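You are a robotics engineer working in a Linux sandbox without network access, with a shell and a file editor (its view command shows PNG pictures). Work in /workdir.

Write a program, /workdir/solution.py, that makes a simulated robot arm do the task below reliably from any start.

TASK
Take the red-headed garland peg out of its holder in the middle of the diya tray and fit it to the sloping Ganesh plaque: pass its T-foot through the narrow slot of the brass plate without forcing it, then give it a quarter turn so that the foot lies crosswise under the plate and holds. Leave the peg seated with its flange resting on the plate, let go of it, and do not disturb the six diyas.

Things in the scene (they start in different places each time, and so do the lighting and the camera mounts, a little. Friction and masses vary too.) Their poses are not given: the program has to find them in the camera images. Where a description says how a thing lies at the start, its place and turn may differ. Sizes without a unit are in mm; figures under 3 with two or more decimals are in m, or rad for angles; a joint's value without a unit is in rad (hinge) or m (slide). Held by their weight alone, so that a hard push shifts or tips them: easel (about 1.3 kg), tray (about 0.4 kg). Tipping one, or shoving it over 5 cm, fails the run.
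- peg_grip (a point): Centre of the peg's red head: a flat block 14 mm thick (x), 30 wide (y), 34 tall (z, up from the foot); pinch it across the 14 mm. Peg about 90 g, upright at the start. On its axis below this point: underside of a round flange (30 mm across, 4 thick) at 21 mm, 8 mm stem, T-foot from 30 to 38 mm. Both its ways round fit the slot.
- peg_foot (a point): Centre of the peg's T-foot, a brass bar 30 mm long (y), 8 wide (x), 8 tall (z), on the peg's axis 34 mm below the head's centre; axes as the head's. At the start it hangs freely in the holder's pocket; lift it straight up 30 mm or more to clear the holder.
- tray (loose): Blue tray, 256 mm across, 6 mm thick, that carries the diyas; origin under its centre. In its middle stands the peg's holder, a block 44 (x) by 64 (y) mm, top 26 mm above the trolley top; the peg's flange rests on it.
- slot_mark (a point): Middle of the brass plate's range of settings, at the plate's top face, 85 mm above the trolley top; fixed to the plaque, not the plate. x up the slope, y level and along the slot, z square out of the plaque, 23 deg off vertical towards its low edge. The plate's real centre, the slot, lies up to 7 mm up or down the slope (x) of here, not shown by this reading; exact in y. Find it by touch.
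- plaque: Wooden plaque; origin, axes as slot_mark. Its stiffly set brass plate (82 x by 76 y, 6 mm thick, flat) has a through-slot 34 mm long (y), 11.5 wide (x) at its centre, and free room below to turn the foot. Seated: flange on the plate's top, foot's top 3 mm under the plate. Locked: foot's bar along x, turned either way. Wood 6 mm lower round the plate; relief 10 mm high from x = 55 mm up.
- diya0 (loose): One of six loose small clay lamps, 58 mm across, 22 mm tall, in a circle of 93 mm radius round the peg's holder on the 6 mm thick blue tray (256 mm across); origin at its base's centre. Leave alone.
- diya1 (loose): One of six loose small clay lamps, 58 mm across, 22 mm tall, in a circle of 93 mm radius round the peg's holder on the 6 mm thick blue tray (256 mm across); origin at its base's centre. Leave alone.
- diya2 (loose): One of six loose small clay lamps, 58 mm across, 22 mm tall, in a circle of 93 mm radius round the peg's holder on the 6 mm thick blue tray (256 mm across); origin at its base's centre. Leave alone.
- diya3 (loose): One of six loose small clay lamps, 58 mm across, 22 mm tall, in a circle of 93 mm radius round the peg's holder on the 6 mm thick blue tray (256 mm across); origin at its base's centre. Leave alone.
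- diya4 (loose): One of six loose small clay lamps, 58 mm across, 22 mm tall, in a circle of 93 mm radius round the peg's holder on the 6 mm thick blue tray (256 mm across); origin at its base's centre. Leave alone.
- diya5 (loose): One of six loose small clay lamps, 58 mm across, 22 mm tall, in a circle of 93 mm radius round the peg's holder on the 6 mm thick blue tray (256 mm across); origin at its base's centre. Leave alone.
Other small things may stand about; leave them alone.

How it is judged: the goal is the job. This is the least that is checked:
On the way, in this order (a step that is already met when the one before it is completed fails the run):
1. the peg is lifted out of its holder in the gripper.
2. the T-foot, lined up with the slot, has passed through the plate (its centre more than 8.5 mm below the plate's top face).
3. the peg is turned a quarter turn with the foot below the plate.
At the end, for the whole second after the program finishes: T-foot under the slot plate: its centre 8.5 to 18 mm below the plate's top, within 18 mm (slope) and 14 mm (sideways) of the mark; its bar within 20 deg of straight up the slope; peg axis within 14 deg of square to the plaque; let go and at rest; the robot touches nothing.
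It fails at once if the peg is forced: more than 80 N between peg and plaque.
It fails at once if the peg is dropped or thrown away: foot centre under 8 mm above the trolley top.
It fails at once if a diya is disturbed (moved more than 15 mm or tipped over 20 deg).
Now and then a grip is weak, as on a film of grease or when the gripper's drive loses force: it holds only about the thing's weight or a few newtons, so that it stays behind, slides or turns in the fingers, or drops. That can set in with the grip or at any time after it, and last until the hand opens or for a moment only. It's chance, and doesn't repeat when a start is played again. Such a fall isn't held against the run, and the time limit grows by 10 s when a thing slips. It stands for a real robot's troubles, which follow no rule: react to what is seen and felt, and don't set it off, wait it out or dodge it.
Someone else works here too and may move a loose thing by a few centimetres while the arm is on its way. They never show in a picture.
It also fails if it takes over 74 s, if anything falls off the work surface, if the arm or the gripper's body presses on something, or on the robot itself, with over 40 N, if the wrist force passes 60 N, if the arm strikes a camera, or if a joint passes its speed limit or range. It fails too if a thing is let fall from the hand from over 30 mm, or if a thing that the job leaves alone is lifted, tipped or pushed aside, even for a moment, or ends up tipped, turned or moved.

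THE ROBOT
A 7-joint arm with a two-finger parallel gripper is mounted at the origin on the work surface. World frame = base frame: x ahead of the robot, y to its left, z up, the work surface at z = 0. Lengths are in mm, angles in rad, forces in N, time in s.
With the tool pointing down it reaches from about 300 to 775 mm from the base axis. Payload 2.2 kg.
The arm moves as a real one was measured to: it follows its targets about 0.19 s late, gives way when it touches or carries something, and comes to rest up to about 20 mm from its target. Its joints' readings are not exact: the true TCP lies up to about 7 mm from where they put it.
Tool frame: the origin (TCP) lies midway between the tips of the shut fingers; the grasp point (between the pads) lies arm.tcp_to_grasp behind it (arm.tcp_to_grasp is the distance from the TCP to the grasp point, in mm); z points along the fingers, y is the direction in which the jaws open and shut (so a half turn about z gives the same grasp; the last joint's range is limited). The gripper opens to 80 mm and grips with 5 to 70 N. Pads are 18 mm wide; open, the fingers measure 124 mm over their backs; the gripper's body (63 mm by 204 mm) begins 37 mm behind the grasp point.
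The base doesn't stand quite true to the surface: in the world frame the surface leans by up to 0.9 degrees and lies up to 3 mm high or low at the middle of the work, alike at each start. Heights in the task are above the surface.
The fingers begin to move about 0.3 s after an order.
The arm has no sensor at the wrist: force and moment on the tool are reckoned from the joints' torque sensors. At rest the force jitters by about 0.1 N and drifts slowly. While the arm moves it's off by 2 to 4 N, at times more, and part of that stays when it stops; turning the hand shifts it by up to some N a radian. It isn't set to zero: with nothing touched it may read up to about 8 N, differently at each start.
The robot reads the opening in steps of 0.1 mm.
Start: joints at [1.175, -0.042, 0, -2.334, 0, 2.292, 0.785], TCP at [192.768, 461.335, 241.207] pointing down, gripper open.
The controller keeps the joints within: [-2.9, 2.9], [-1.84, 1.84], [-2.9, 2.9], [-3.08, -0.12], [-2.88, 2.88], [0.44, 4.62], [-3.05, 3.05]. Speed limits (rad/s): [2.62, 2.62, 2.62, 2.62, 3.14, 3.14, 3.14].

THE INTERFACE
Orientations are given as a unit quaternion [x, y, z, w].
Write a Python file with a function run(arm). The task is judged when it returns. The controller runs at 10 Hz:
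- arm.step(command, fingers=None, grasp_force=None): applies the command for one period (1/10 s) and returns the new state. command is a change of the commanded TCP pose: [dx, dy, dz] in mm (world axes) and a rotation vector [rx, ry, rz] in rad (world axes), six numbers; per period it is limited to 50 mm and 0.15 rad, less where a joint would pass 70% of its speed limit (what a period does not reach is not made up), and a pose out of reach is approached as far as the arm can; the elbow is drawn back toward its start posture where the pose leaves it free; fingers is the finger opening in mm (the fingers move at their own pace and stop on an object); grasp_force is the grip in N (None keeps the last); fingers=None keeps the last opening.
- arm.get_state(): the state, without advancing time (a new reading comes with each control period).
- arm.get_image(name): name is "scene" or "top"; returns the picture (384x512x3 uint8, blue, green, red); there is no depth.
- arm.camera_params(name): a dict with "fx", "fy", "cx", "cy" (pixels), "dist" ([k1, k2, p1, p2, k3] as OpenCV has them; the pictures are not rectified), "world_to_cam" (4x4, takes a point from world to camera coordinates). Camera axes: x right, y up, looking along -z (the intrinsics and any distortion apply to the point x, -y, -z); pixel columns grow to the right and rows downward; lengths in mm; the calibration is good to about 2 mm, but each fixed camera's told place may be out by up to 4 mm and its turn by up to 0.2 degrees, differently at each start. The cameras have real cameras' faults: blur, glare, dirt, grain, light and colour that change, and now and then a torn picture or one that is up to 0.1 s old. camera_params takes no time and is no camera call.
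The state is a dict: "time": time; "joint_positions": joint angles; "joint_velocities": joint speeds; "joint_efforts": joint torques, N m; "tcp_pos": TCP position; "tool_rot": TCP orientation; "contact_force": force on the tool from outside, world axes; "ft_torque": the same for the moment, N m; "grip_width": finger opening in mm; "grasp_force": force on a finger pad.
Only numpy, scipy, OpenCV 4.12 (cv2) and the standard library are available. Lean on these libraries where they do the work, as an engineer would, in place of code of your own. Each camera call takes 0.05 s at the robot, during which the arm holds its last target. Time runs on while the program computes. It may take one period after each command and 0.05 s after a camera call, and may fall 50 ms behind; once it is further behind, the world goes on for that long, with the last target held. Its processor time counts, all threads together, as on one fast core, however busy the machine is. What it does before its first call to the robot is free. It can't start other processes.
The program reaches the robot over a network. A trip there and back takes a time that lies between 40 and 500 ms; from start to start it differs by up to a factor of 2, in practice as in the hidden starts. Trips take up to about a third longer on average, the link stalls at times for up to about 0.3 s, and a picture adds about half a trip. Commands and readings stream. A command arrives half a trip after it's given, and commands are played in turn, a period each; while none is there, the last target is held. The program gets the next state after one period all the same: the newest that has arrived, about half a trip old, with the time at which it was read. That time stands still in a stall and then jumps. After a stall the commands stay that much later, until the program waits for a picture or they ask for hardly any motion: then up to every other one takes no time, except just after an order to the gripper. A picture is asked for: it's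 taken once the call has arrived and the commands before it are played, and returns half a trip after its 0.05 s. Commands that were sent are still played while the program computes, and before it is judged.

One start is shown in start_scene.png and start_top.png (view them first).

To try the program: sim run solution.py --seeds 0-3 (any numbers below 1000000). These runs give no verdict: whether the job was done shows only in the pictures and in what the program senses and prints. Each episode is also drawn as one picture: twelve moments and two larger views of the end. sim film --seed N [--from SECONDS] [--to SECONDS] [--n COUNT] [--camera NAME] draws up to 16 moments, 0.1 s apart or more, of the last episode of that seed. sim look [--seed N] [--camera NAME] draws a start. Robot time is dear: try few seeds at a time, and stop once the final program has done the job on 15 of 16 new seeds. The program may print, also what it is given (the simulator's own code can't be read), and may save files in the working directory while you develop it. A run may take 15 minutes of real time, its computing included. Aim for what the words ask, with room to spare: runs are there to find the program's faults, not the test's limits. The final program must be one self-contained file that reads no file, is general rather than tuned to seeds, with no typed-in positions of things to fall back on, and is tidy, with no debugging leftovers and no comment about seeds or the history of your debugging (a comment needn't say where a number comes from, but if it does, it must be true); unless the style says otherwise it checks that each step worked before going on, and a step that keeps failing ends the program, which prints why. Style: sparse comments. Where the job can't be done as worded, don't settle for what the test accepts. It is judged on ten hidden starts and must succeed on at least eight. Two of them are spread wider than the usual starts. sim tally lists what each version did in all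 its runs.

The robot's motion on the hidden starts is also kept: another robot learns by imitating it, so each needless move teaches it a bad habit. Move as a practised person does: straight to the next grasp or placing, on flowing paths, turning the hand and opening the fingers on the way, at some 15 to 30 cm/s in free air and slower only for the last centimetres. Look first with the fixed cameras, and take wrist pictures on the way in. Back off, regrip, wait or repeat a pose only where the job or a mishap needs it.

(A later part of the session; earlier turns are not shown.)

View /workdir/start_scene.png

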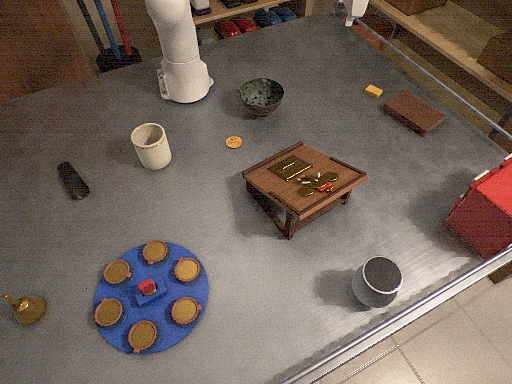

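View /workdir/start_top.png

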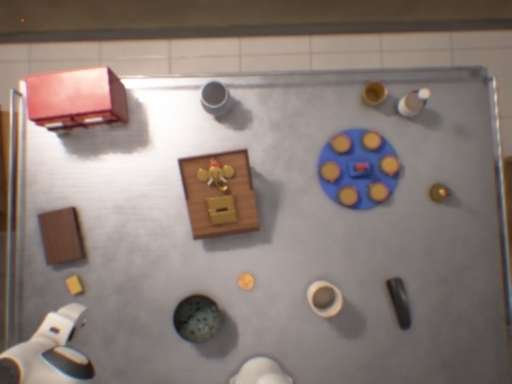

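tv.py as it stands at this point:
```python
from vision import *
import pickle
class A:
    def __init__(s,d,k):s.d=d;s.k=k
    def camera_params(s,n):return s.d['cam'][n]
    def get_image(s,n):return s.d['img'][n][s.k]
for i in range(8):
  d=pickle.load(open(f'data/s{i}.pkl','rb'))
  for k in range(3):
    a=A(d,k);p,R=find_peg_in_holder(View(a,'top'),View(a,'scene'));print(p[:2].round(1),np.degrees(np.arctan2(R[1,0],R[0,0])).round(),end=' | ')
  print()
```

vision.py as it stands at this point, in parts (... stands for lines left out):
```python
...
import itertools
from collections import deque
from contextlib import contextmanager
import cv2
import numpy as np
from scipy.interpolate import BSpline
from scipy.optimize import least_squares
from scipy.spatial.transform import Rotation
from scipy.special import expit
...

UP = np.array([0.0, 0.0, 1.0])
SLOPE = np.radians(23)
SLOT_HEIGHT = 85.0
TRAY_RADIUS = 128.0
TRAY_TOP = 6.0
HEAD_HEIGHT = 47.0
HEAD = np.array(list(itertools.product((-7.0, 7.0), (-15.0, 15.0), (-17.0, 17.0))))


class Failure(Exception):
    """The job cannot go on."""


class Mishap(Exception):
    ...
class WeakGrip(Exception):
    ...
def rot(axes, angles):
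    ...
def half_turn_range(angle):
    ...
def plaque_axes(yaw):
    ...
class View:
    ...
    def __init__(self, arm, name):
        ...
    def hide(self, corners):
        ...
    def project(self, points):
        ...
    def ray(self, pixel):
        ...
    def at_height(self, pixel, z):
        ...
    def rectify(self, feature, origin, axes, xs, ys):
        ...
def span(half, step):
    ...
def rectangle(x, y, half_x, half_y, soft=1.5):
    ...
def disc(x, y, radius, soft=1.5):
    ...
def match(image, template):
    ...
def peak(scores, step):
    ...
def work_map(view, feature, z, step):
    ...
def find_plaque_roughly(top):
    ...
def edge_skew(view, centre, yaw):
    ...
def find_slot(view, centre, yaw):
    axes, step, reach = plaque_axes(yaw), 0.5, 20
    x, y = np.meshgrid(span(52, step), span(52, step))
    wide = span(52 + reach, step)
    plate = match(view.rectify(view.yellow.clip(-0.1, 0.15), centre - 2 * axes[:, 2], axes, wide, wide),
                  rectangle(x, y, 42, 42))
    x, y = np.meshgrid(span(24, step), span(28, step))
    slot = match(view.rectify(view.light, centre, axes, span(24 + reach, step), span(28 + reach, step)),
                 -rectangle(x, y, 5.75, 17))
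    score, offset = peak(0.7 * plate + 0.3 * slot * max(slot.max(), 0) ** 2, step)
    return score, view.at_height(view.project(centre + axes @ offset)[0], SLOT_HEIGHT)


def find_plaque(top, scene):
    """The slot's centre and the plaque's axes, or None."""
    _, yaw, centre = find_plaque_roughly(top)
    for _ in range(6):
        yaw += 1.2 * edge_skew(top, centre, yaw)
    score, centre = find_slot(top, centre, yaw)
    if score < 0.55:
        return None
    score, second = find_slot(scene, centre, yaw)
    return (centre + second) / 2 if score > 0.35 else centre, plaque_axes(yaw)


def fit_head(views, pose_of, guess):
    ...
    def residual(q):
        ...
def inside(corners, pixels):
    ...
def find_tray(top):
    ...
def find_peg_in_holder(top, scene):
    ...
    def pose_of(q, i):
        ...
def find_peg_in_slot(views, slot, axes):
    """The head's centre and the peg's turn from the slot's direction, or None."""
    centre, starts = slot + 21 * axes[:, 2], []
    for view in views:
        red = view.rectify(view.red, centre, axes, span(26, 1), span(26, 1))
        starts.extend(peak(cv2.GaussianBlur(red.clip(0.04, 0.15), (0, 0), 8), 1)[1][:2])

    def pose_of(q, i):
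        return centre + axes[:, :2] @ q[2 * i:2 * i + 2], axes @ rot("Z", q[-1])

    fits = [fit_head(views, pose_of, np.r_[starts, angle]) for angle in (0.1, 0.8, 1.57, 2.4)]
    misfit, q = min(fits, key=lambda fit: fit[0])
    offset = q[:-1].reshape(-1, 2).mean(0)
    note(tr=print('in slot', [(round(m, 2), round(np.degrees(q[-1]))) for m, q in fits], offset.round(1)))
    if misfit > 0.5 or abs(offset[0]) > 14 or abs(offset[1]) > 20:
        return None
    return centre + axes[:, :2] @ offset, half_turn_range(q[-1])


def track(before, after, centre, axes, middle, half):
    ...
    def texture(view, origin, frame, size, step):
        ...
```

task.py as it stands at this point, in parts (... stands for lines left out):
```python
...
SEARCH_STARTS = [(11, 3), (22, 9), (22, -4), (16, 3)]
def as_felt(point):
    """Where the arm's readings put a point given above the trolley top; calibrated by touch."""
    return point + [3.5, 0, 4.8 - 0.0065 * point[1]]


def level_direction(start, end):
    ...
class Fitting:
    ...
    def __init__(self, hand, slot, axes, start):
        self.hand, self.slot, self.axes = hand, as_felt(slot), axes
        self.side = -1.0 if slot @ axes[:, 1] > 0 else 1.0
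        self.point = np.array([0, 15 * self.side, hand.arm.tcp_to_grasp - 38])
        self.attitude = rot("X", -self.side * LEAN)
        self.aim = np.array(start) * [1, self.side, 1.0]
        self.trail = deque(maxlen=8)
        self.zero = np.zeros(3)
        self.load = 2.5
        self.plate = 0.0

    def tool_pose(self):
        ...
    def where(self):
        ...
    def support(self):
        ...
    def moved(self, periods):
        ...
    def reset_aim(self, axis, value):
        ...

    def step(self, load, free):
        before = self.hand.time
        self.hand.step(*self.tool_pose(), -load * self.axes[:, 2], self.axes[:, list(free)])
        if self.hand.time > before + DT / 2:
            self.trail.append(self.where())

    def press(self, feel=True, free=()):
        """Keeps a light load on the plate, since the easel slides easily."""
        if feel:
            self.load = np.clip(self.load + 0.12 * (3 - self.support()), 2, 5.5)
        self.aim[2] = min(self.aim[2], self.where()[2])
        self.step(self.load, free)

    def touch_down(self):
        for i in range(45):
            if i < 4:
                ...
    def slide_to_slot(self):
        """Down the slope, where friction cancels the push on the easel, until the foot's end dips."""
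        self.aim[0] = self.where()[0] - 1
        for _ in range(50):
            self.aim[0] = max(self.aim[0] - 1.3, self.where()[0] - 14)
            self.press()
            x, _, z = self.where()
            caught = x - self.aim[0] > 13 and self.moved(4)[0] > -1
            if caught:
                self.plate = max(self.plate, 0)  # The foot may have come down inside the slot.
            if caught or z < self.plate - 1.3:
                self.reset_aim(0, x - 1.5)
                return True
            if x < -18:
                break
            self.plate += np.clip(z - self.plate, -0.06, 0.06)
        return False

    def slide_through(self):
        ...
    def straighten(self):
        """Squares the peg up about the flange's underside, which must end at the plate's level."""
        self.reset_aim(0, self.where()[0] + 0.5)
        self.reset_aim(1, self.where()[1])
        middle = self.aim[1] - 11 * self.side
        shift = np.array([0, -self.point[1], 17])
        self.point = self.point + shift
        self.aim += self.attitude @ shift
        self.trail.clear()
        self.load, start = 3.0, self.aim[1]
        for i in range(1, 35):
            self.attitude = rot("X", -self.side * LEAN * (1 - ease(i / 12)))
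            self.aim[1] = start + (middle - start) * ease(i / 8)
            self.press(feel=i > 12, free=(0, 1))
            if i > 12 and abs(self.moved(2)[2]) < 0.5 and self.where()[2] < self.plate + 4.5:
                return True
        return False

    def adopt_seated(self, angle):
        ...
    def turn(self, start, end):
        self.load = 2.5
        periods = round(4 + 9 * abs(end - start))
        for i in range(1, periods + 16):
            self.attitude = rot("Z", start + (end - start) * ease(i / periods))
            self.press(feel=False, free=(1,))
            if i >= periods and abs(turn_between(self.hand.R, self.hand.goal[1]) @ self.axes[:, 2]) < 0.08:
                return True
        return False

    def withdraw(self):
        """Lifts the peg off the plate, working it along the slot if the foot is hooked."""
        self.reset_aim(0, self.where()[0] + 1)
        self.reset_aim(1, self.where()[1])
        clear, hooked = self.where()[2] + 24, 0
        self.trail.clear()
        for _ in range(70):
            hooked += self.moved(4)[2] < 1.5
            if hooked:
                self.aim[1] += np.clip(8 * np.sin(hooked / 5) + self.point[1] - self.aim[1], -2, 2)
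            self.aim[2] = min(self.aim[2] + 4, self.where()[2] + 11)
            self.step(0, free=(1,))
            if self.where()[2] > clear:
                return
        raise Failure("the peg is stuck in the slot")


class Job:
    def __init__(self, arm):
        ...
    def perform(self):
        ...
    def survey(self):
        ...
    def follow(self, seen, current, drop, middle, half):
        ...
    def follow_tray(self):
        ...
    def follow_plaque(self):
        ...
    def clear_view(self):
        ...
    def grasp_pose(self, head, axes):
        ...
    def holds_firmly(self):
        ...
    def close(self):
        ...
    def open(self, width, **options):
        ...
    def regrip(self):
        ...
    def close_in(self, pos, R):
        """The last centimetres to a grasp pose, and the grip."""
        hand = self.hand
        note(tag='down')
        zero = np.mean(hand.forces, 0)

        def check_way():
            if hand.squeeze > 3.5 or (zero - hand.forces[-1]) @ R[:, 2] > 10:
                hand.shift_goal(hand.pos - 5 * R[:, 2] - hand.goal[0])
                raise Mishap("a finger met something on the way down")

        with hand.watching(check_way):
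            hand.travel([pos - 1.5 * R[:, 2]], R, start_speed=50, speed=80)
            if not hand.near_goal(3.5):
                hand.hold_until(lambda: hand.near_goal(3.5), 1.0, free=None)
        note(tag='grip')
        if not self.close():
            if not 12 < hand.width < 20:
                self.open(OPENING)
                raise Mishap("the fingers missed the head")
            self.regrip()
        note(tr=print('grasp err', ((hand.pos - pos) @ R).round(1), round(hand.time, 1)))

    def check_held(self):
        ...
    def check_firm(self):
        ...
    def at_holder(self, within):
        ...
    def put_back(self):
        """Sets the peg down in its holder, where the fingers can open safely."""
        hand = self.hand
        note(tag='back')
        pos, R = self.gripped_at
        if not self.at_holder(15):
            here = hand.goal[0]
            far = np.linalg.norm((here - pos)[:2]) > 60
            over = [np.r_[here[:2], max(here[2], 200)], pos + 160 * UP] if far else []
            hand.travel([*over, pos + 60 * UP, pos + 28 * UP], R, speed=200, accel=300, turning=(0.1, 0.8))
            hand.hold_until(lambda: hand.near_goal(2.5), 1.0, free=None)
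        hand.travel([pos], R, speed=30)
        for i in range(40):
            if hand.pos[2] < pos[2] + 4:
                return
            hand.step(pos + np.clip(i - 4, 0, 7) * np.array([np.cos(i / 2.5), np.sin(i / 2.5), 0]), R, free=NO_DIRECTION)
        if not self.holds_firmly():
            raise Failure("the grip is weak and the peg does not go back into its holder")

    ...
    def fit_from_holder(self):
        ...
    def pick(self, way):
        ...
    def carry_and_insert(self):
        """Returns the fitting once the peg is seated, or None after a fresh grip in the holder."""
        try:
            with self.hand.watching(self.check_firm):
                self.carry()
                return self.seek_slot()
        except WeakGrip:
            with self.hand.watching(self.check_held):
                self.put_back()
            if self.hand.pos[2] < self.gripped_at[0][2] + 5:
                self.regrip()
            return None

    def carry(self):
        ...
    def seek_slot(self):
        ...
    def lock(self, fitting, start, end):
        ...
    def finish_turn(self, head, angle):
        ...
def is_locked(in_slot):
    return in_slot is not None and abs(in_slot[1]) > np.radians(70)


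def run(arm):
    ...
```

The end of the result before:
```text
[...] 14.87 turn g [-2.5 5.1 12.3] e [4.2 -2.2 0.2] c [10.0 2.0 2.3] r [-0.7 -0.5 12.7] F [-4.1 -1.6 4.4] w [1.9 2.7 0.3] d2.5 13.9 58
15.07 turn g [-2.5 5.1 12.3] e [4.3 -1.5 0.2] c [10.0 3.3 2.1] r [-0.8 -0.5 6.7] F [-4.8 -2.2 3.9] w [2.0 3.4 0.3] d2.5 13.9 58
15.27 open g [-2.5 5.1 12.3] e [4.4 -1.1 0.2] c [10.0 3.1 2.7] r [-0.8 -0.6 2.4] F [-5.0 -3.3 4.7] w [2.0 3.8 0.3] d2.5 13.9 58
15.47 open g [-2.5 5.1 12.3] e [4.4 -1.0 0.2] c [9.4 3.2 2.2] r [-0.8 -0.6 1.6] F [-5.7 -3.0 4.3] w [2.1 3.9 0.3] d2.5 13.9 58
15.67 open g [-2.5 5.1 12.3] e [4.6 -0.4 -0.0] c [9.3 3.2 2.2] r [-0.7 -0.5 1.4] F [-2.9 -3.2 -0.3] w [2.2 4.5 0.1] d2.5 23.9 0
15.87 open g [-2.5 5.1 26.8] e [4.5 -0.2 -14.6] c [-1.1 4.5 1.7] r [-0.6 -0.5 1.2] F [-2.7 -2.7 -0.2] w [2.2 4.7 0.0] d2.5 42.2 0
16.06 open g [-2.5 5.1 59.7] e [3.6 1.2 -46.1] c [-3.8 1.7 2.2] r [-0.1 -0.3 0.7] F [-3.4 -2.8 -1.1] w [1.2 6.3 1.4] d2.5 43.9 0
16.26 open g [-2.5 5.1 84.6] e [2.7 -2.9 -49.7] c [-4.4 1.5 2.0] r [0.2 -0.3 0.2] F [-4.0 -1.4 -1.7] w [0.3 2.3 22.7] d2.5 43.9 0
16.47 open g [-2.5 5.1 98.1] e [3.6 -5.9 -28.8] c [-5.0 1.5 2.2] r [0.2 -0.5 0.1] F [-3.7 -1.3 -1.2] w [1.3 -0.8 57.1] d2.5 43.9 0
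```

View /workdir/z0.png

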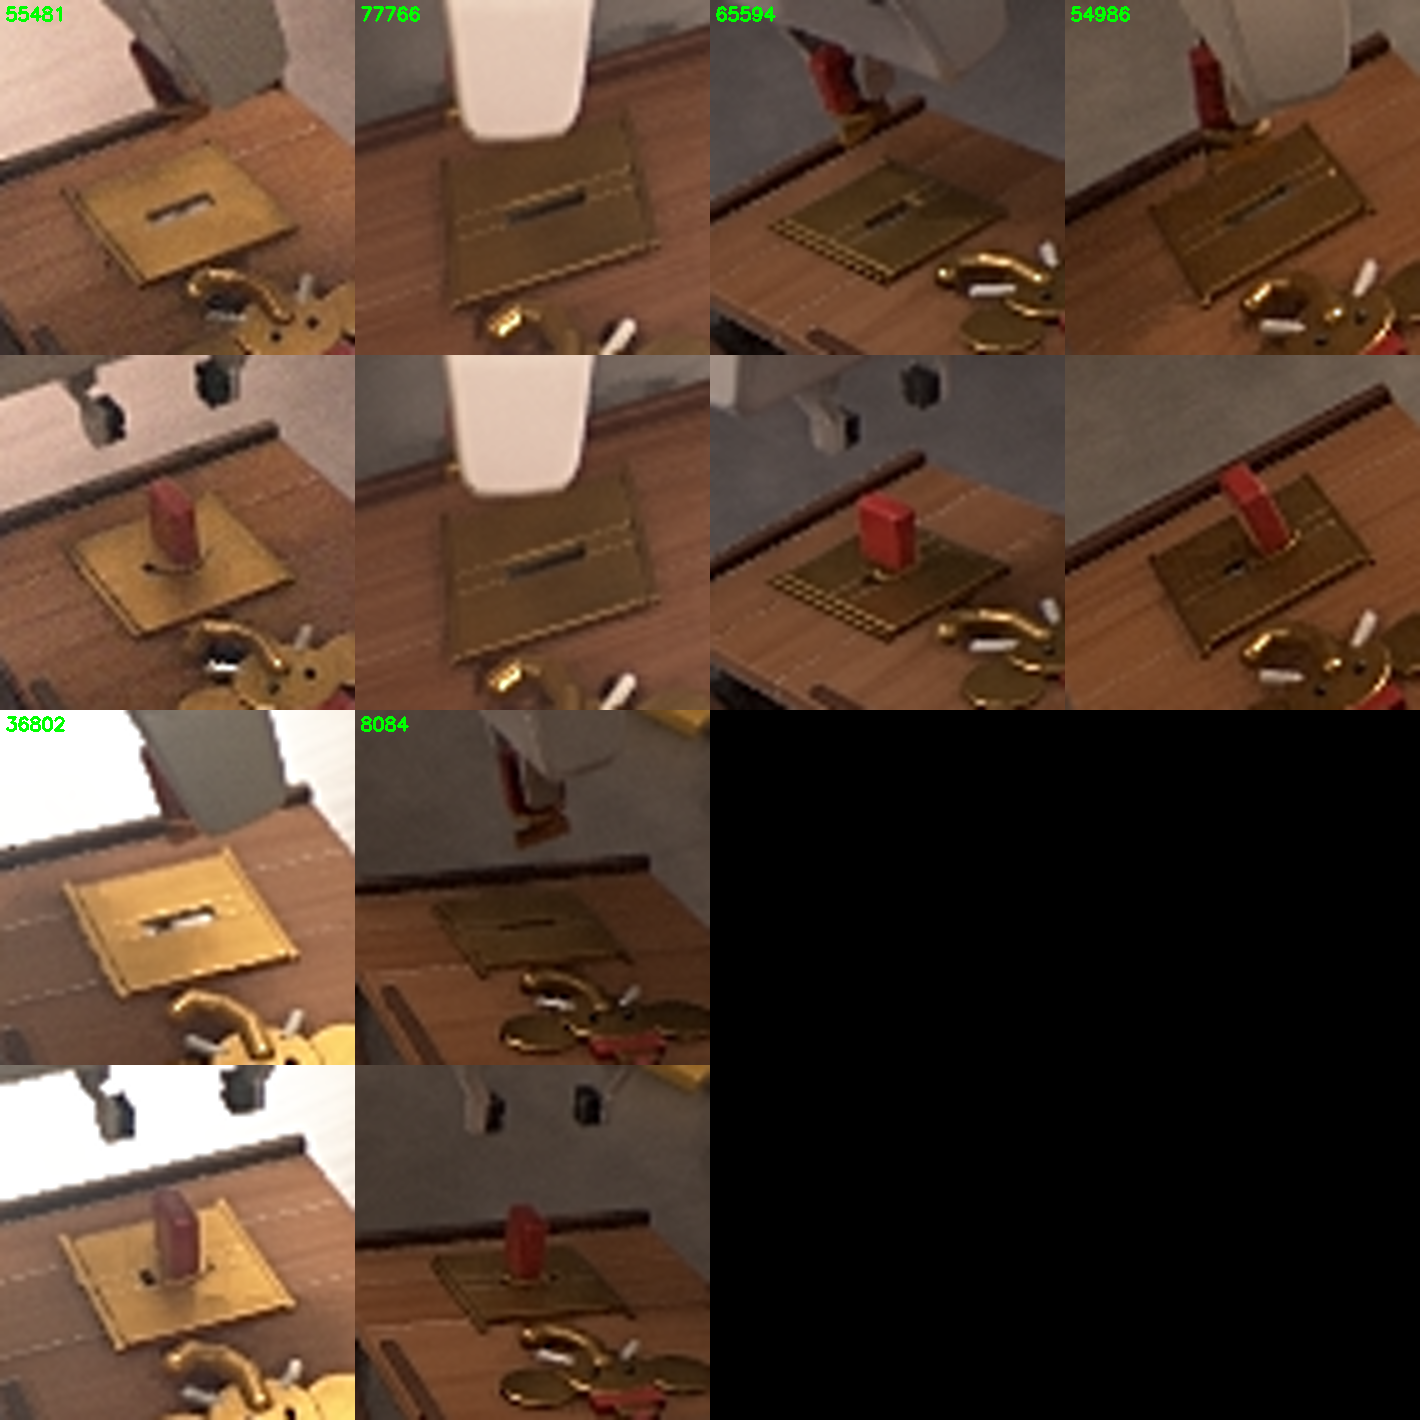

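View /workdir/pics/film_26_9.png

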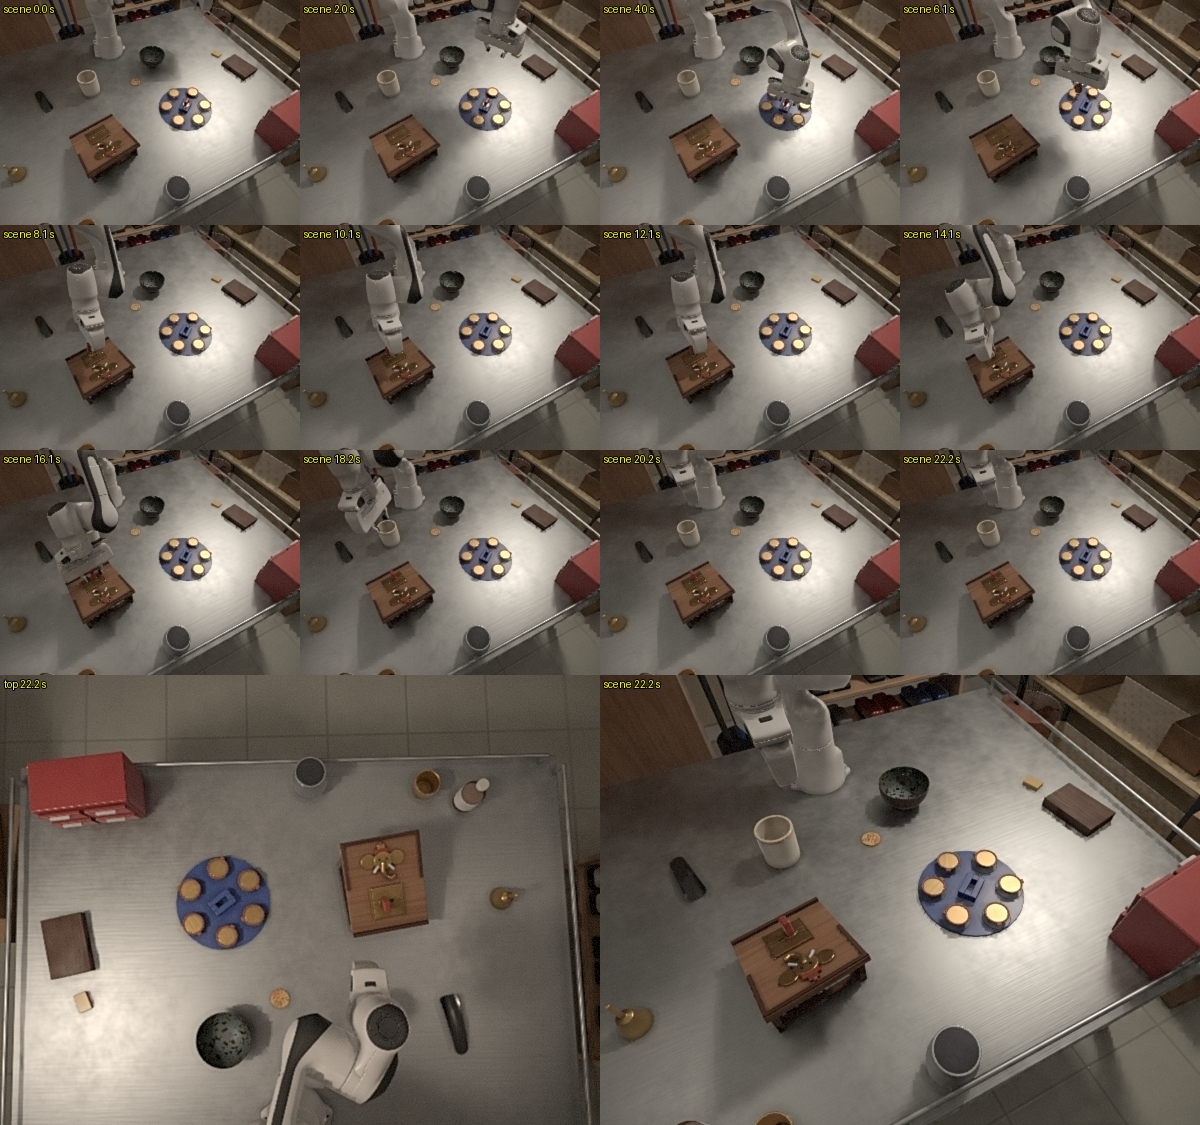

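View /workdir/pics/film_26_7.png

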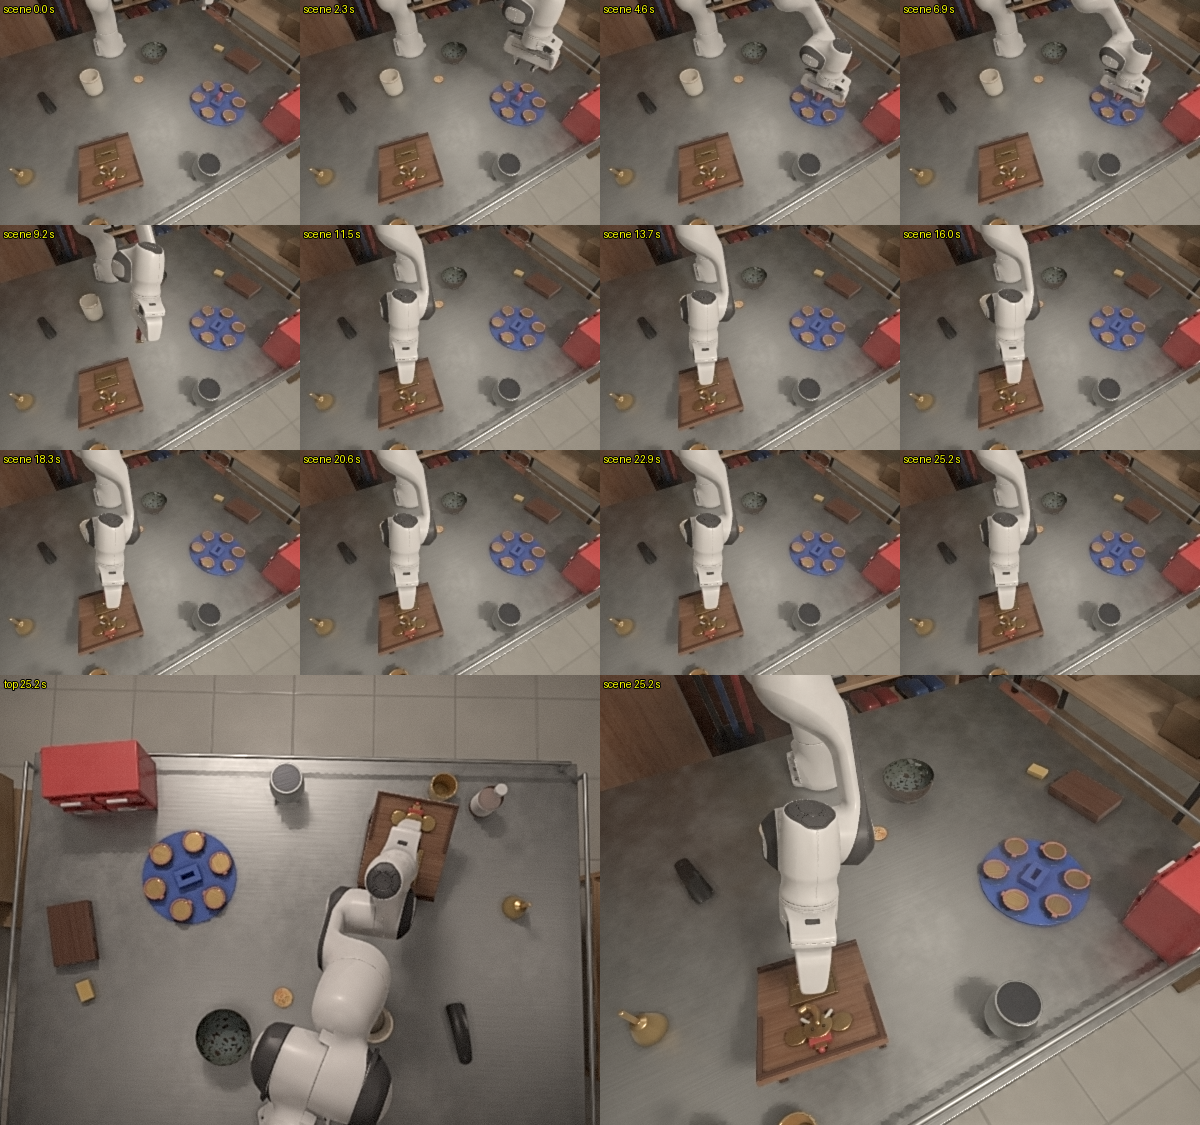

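```bash
cd /workdir; cat > ov.py <<'E'
import vision as V,pickle,sys,numpy as np,cv2
V.note=lambda **k:0
class A:
    def __init__(s,i):s.i=i
    def camera_params(s,n):return s.i[2]
    def get_image(s,n):return s.i[1]
T=[]
for k in sys.argv[1:]:
    d=pickle.load(open(f'data/r{k}.pkl','rb'));i=[i for i in d['imgs'] if i[0]=='scene'][-1];v=V.View(A(i),'scene');ax=d['A']
    S=d['S']-[3.5,0,0];S[2]=85;c=S+21*ax[:,2]
    u=v.project(c)[0].round();Z=12;col=[]
    base=cv2.resize(cv2.getRectSubPix(i[1],(29,29),tuple(u)),None,fx=Z,fy=Z,interpolation=cv2.INTER_CUBIC)
    base=cv2.convertScaleAbs(base,alpha=1.5)
    m,q=V.fit_head([v],lambda q,i:(c+ax[:,:2]@q,ax@V.rot('Z',np.pi/2)),np.array([-5.,4]))
    P=(v.project(c+ax[:,:2]@q+V.HEAD@(ax@V.rot('Z',np.pi/2)).T)-u+14.5)*Z
    red=cv2.resize(cv2.getRectSubPix(v.red,(29,29),tuple(u)),None,fx=Z,fy=Z,interpolation=cv2.INTER_CUBIC);red=cv2.merge([(red*800+40).clip(0,255).astype('u1')]*3)
    o=base.copy()
    for a in range(8):
        for b in(1,2,4):
            for im in(o,red):cv2.line(im,tuple(P[a].astype(int)),tuple(P[a^b].astype(int)),(0,255,0),1)
    T.append(np.vstack([base,o,red]))
cv2.imwrite('z0.png',np.hstack(T))
E
python3 ov.py 50772 44487 36802 65594 54986
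```

View /workdir/z0.png

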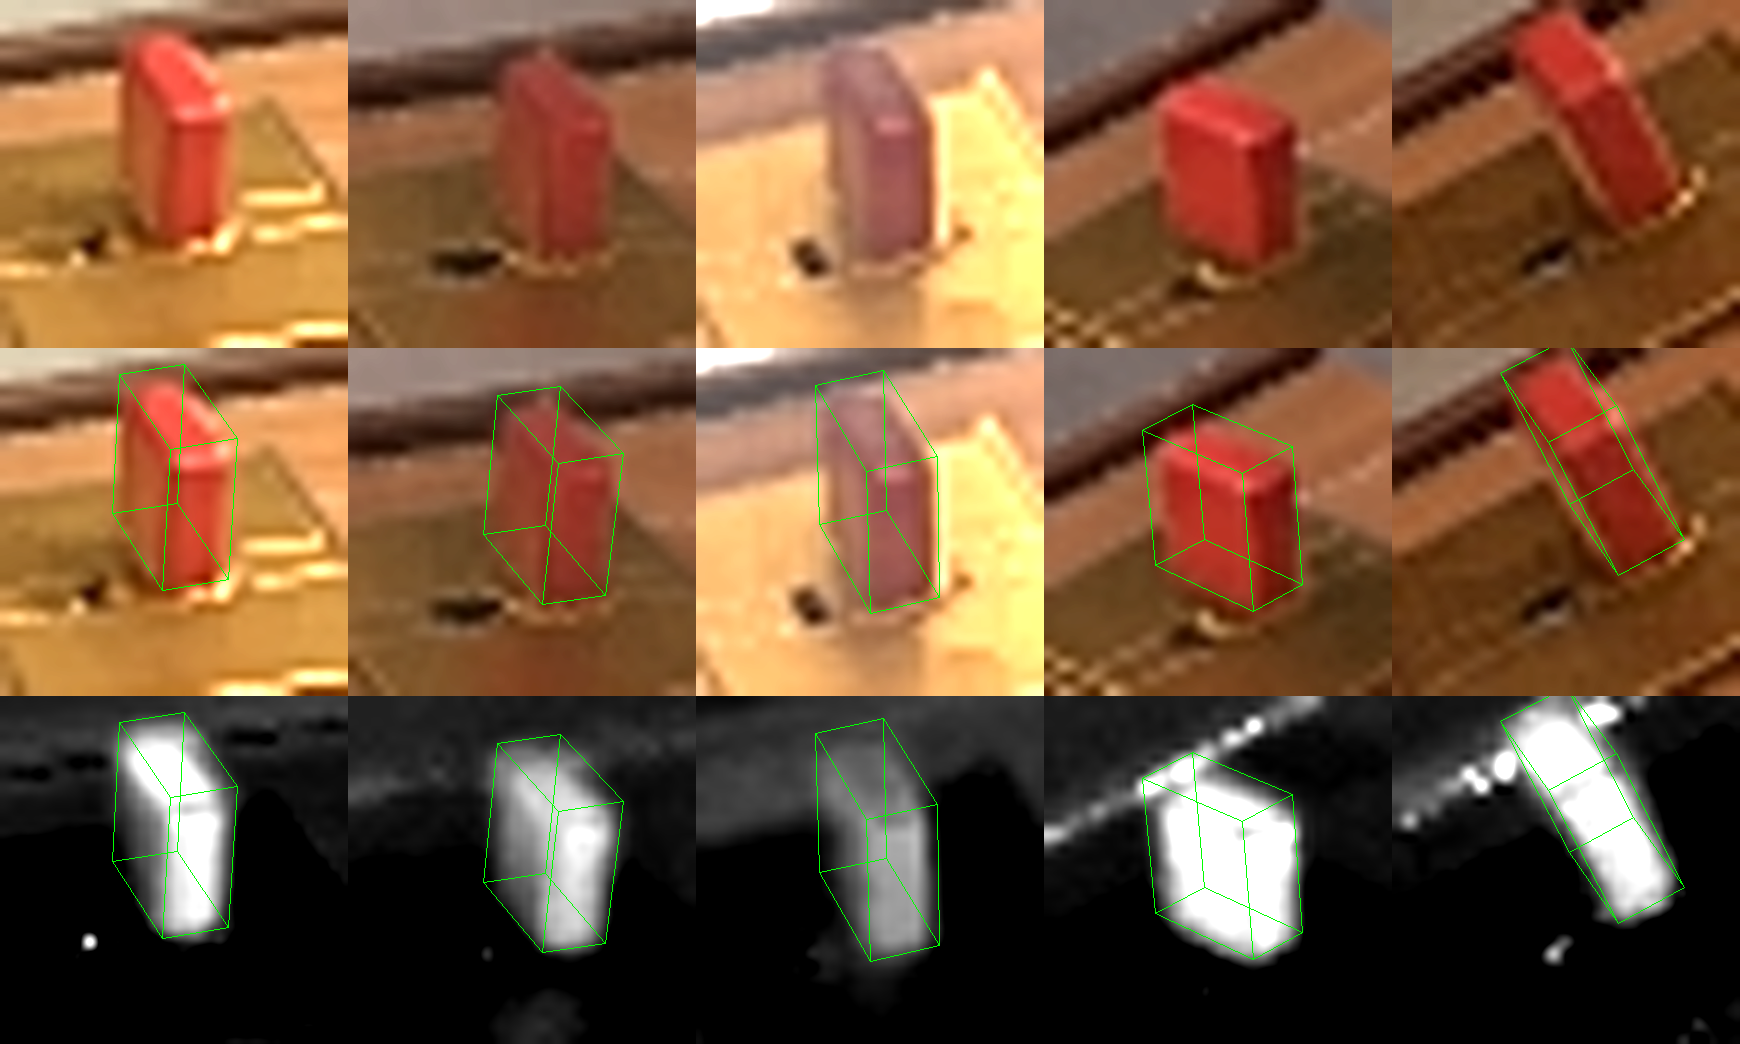

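```bash
cd /workdir; cat > ed.py <<'E'
def edit(f,*pairs):
    s=open(f).read()
    for a,b in pairs:
        assert a in s,a
        s=s.replace(a,b)
    open(f,'w').write(s)
E
python3 - <<'E'
from ed import edit
edit('vision.py',
("HEAD = np.array(list(itertools.product((-7.0, 7.0), (-15.0, 15.0), (-17.0, 17.0))))","HEAD = np.array(list(itertools.product((-6.3, 6.3), (-14.2, 14.2), (-16.2, 16.2))))  # Less its rounded edges."),
("    plate = match(view.rectify(view.yellow.clip(-0.1, 0.15), centre - 2 * axes[:, 2], axes, wide, wide),\n                  rectangle(x, y, 42, 42))",
 "    brass = view.rectify(view.yellow.clip(-0.1, 0.15), centre - 2 * axes[:, 2], axes, wide, wide)\n    middle = np.hypot(*np.meshgrid(wide, wide)) < 26  # Where the peg may stand.\n    brass[middle] = np.percentile(brass[middle], 70)\n    plate = match(brass, rectangle(x, y, 42, 42))"),
("if score < 0.55:","if score < 0.45:"),
("misfit > 0.5 or abs(offset[0]) > 14 or abs(offset[1]) > 20","misfit > 0.6"))
edit('task.py',
("[3.5, 0, 4.8","[3.0, -3.0, 4.8"),
("np.radians(70)","np.radians(58)"),
('''    def press(self, feel=True, free=()):
        """Keeps a light load on the plate, since the easel slides easily."""
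        if feel:
            self.load = np.clip(self.load + 0.12 * (3 - self.support()), 2, 5.5)
''','''    def press(self, least=-6.0, most=6.0, free=()):
        """Keeps only a light force on the plate, since the easel slides easily."""
        support = self.support() if self.where()[2] < self.aim[2] + 1 else 0
        self.load = np.clip(self.load + 0.17 * (3.5 - support), least, most)
'''),
("self.press(feel=i > 12, free","self.press(least=1, free"),
("        self.load = 2.5\n        periods","        periods"),
("            self.press(feel=False, free=(1,))","            self.press(least=2.5, most=2.5, free=(1,))  # The force reading drifts as the hand turns."),
("self.where()[0] - 14)","self.where()[0] - 18)"),
("x - self.aim[0] > 13 and self.moved(4)[0] > -1","x - self.aim[0] > 16 and self.moved(5)[0] > -1 and self.support() < 6"),
("for _ in range(50):","for _ in range(55):"),
("< 11:\n","< 14:\n"),
('''            hooked += self.moved(4)[2] < 1.5
            if hooked:
                self.aim[1] += np.clip(8 * np.sin(hooked / 5) + self.point[1] - self.aim[1], -2, 2)
            self.aim[2] = min(self.aim[2] + 4, self.where()[2] + 11)
            self.step(0, free=(1,))''','''            pulling = self.support() < -7
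            if pulling or hooked:
                hooked += 1
                self.aim[1] += np.clip(8 * np.sin(hooked / 5) + self.point[1] - self.aim[1], -2, 2)
            self.aim[2] = min(self.aim[2] + (-1 if pulling else 3), self.where()[2] + 25)
            self.step(0, free=(0, 1))'''),
("        self.trail.clear()\n        for _ in range(70)","        for _ in range(70)"),
("pos - 1.5 * R[:, 2]","pos - 3 * R[:, 2]"),
("hand.travel([pos], R, speed=30)","hand.travel([pos + 3 * UP], R, speed=30)"),
("pos[2] + 4:","pos[2] + 5:"),("gripped_at[0][2] + 5:","gripped_at[0][2] + 6:"),
)
E
cat > tv3.py <<'E'
import vision as V,pickle,sys,glob,numpy as np
V.note=lambda **k:0
np.set_printoptions(legacy='1.25')
class A:
    def __init__(s,i):s.i=i
    def camera_params(s,n):return s.i[2]
    def get_image(s,n):return s.i[1]
for f in sorted(glob.glob('data/r*.pkl')):
    I=pickle.load(open(f,'rb'))['imgs']
    if not I:continue
    v=[V.View(A(i),i[0]) for i in I];last=[x for x,i in zip(v,I) if i[0]=='scene'][-1];lt=[x for x,i in zip(v,I) if i[0]=='top'][-1]
    slot,ax=V.find_plaque(v[0],v[1]);yaw=np.arctan2(ax[1,0],ax[0,0]);a=V.find_slot(v[0],slot,yaw);b=V.find_slot(v[1],slot,yaw)
    print(f,round(V.find_plaque_roughly(v[0])[0],2),round(a[0],2),round(b[0],2),(b[1]-a[1]).round(1))
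    V.find_peg_in_slot([v[1]],slot,ax)
    m=V.track(v[1],last,slot-[0,0,3],ax,44,152);V.find_peg_in_slot([last],m[0]+[0,0,3],ax)
    if lt is not v[0]:print('RE',V.find_plaque(lt,last)[0]-m[0],V.find_peg_in_holder(lt,last))
E
python3 tv3.py; python3 tv.py; cat vision.py motion.py task.py dbg.py > dev.py; sim run dev.py --seeds 7,12,13,14,15 | grep -v drawn
```

```text
data/r15324.pkl 0.89 0.97 0.74 [-2.1  2.8  0. ]
in slot [(135.25, -8), (71.43, 83), (71.62, 82), (71.4, 82)] [-27.3 -25.9]
track 0.8 [-13.   21.2   0. ] 0.0
in slot [(0.79, -12), (0.1, 77), (0.05, 86), (0.05, 86)] [-7.4  1.9]
data/r36802.pkl 0.88 0.96 0.76 [-1.8  5.2  0. ]
in slot [(53.99, -15), (29.32, 74), (29.35, 74), (29.92, 73)] [-27.2 -25.4]
track 0.85 [-2.2 -0.7  0. ] 1.0
in slot [(0.86, -20), (0.16, 78), (0.16, 78), (0.16, 79)] [-2.3  4.8]
data/r44487.pkl 0.87 0.95 0.68 [-4.7  5.2 -0. ]
in slot [(72.29, 66), (72.39, 66), (72.32, 66), (140.81, 155)] [-27.  -25.3]
track 0.75 [-0.8 -1.9  0. ] 0.0
in slot [(0.29, 55), (0.29, 55), (0.13, 79), (0.65, 152)] [-8.  14.5]
data/r50772.pkl 0.79 0.93 0.68 [-7.6  0.8  0. ]
in slot [(47.36, 68), (47.34, 68), (47.37, 68), (89.82, 157)] [25.6 -5.7]
track 0.81 [13.8 -8.3  0. ] 0.0
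in slot [(0.23, 69), (0.16, 78), (0.16, 78), (0.16, 78)] [-11.1   6.1]
data/r54986.pkl 0.76 0.88 0.65 [-12.1   0.7   0. ]
in slot [(5.76, -4), (3.53, 85), (3.53, 85), (3.53, 86)] [25.2  3.3]
track 0.79 [-21.7 -10.1   0. ] 0.0
in slot [(0.73, -6), (0.21, 85), (0.2, 89), (0.2, 89)] [-11.9  10.5]
RE [-0.30179928  0.16152615  3.        ] None
data/r55481.pkl 0.84 0.87 0.85 [-0.5  5.   0. ]
in slot [(3.4, 69), (3.44, 70), (3.45, 70), (5.36, 161)] [-28.9 -22.6]
track 0.66 [-2.3 -0.3  0. ] 0.0
in slot [(0.99, -24), (0.27, 75), (0.26, 78), (0.26, 78)] [-4.3  4.3]
data/r56522.pkl 0.9 0.96 0.64 [-3.9 -1.9  0. ]
in slot [(4.33, 2), (2.99, 95), (3.05, 94), (3.03, 94)] [-30.6 -24.3]
track 0.54 [-3.5  0.9 -0. ] 0.0
in slot [(1.38, 4), (0.25, 93), (0.24, 93), (0.25, 93)] [-3.8 -6.8]
data/r65594.pkl 0.84 0.95 0.67 [ 1.9 -2.3  0. ]
in slot [(1.76, 54), (1.75, 53), (1.74, 53), (2.34, 142)] [-30.9 -23.8]
track 0.81 [ 9.8 13.   0. ] 0.0
in slot [(0.3, 19), (0.3, 22), (0.08, 83), (0.22, 132)] [-2.9  5.5]
data/r77766.pkl 0.83 0.97 0.72 [-5.   3.2  0. ]
in slot [(3.35, 9), (2.45, 99), (2.48, 100), (2.42, 100)] [-34.5 -28.2]
track 0.86 [ 0.3 -0.1  0. ] 0.0
in slot [(32.04, 9), (18.13, 100), (18.2, 101), (17.84, 101)] [-29.4 -27.8]
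data/r8084.pkl 0.71 0.86 0.71 [ 2.  -3.1  0. ]
in slot [(1.51, 67), (1.5, 67), (1.5, 67), (2.0, 157)] [-11.1  25.5]
track 0.79 [-0.7 -0.   0. ] 0.0
in slot [(0.23, 52), (0.23, 52), (0.14, 87), (0.14, 87)] [ 0.8 -1.8]
[ 653.7 -257. ] 22.0 | [ 653.4 -257. ] 19.0 | [ 653.7 -257.1] 22.0 | 
[681.6 223.8] 1.0 | [681.6 223.8] 1.0 | [681.6 223.8] 1.0 | 
[ 657.5 -209.5] -31.0 | [ 657.6 -209.5] -32.0 | [ 657.8 -209.3] -31.0 | 
[471.5 241.6] -31.0 | [471.4 241.5] -31.0 | [471.3 241.5] -32.0 | 
[ 571.2 -280. ] -46.0 | [ 571.1 -280. ] -46.0 | [ 571.2 -280. ] -46.0 | 
[506.5 310.3] -45.0 | [506.7 310. ] -44.0 | [506.6 309.8] -40.0 | 
[ 542.6 -198.9] -36.0 | [ 542.5 -199. ] -36.0 | [ 542.8 -199. ] -36.0 | 
[609.  301.9] 23.0 | [609. 302.] 23.0 | [609.  301.9] 23.0 | 
seed 7: ran (37.3 s, 0.34 s of it while the program computed)
  peaks (forces smoothed over 0.04 s; joint_speed as a share of its limit): {'wrist_N': 10.99, 'joint_speed': 0.39}
  printed:
    track 0.82 [ 0.5 -0.2  0. ] 0.0
    grasp err [ 0.7  0.9 -0.3] 4.8
    track 0.88 [ 0.3 -0.1  0. ] 0.0
      touch_down True 9.6 [11.3  3.1  0.4] 0.4 1.0 13.7 59
      slide_to_slot True 10.8 [10.9  0.   0.6] 0.3 1.0 13.7 59
      slide_through False 14.4 [18.3 28.5  0.5] 0.3 1.0 13.7 59
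    The foot did not go in.
      withdraw None 16.0 [23.8 25.2 25.1] 0.3 1.0 13.7 59
    track 0.87 [ 0.3 -0.1  0. ] 0.0
      touch_down True 18.0 [23.   8.9  0.5] 0.5 1.0 13.7 59
      slide_to_slot True 19.2 [22.6  7.   0.6] 0.3 1.0 13.7 59
      slide_through False 22.8 [28.3 35.2  0.2] 0.3 1.0 13.7 59
    The foot did not go in.
      withdraw None 24.3 [33.8 31.5 24.5] 0.3 1.0 13.7 59
    track 0.86 [ 0.3 -0.1  0. ] 0.0
      touch_down True 26.4 [23.2 -4.3  0.6] 0.6 1.0 13.7 59
      slide_to_slot True 28.9 [ 1.7 -7.2 -1.5] 0.0 1.0 13.7 59
      slide_through True 31.0 [ -2.4  19.2 -12.3] 0.0 1.0 13.7 59
      straighten True 32.4 [-1.9  1.4  4.1] 0.0 1.0 13.7 59
      turn True 34.4 [ 0.8 10.9  2.4] 0.0 1.0 13.7 59
    in slot [(0.8, 8), (0.02, 91), (0.02, 91), (0.06, 98)] [-10.5  10.5]
    The peg is seated and locked.
    id 77766 S [ 648. -262.   91.] P [612. 299.  50.]
seed 12: ran (19.17 s, 0.28 s of it while the program computed)
  peaks (forces smoothed over 0.04 s; joint_speed as a share of its limit): {'wrist_N': 9.19, 'joint_speed': 0.31}
  printed:
    track 0.77 [0.3 0.3 0. ] 0.0
    grasp err [ 0.4  0.7 -0.5] 5.3
    track 0.88 [ 0.3 -0.1  0. ] 0.0
      touch_down True 9.4 [11.3  3.2 -1.2] -1.2 1.0 13.7 60
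      slide_to_slot True 11.5 [-3.7  0.7 -3.7] -2.0 1.0 13.7 60
      slide_through True 12.8 [ -7.9  16.6 -12.7] -2.0 1.0 13.7 60
      straighten True 14.1 [-6.1  0.6  2. ] -2.0 1.0 13.7 60
      turn True 16.1 [-6.7  5.8  2. ] -2.0 1.0 13.7 60
    in slot [(0.83, 6), (0.03, 90), (0.03, 90), (0.06, 97)] [-11.9   5.3]
    The peg is seated and locked.
    id 75489 S [ 641. -204.   91.] P [682. 162.  51.]
seed 13: ran (18.45 s, 0.22 s of it while the program computed)
  peaks (forces smoothed over 0.04 s; joint_speed as a share of its limit): {'wrist_N': 10.46, 'joint_speed': 0.44}; upsets: ['easel was moved 32 mm at 6.5 s']
  printed:
    track 0.77 [-0.4 -0.   0. ] 0.0
    grasp err [ 0.2 -0.3 -0.5] 4.7
    track 0.81 [-17.3 -26.6   0. ] 0.0
      touch_down True 9.5 [13.3  3.6 -2.1] -2.1 1.0 13.7 60
      slide_to_slot True 10.7 [-3.   3.  -5.3] -2.7 1.0 13.7 60
      slide_through True 12.1 [ -5.2  20.2 -13.9] -2.7 1.0 13.7 60
      straighten True 13.4 [-3.6  6.5  0.8] -2.7 1.0 13.7 60
      turn True 15.4 [-2.   7.9  1.3] -2.7 1.0 13.7 60
    in slot [(0.85, -3), (0.04, 84), (0.03, 89), (0.03, 89)] [-14.9   8. ]
    The peg is seated and locked.
    id 94325 S [ 576. -123.   91.] P [645. 312.  50.]
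seed 14: ran (19.98 s, 0.25 s of it while the program computed)
  peaks (forces smoothed over 0.04 s; joint_speed as a share of its limit): {'wrist_N': 10.29, 'joint_speed': 0.46}
  printed:
    track 0.76 [-0.3 -0.3  0. ] 0.0
    grasp err [ 1.  -0.2  0.4] 4.9
    track 0.6 [-0.1  0.4  0. ] 0.0
      touch_down True 9.6 [11.4  2.8 -4.6] -4.6 1.0 13.7 60
      slide_to_slot True 12.3 [-4.6 -3.1 -6.6] 0 1.0 13.7 60
      slide_through True 13.8 [ -3.2  13.2 -10.7] 0 1.0 13.7 60
      straighten True 15.1 [-4.7  1.5 -1.7] 0 1.0 13.7 60
      turn True 17.0 [ 3.2 -0.1 -1.4] 0 1.0 13.7 60
    in slot [(0.89, -19), (0.1, 81), (0.1, 81), (0.1, 81)] [-8.7  5.9]
    The peg is seated and locked.
    id 61580 S [ 646. -142.   91.] P [646. 292.  50.]
seed 15: ran (19.86 s, 0.16 s of it while the program computed)
  peaks (forces smoothed over 0.04 s; joint_speed as a share of its limit): {'wrist_N': 10.75, 'joint_speed': 0.5}
  printed:
    track 0.72 [ 0.4 -0.1  0. ] 0.0
    grasp err [-1.2  3.2 -0.4] 6.2
    track 0.89 [ 0.3 -0.  -0. ] 0.0
      touch_down True 10.9 [11.9 -3.1  1.2] 1.2 -1.0 13.7 60
      slide_to_slot True 12.3 [-2.2 -2.1 -1.8] 0.4 -1.0 13.7 60
      slide_through True 13.3 [ -4.5 -12.3 -11.2] 0.4 -1.0 13.7 60
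      straighten True 14.8 [-3.   2.1  1.4] 0.4 -1.0 13.7 60
      turn True 16.8 [-0.4  0.5  1.7] 0.4 -1.0 13.7 60
    in slot [(0.39, -19), (0.14, 59), (0.04, 89), (0.04, 89)] [-5.6 -0.2]
    The peg is seated and locked.
    id 97366 S [546. 146.  89.] P [ 570. -335.   54.]
5 run
```

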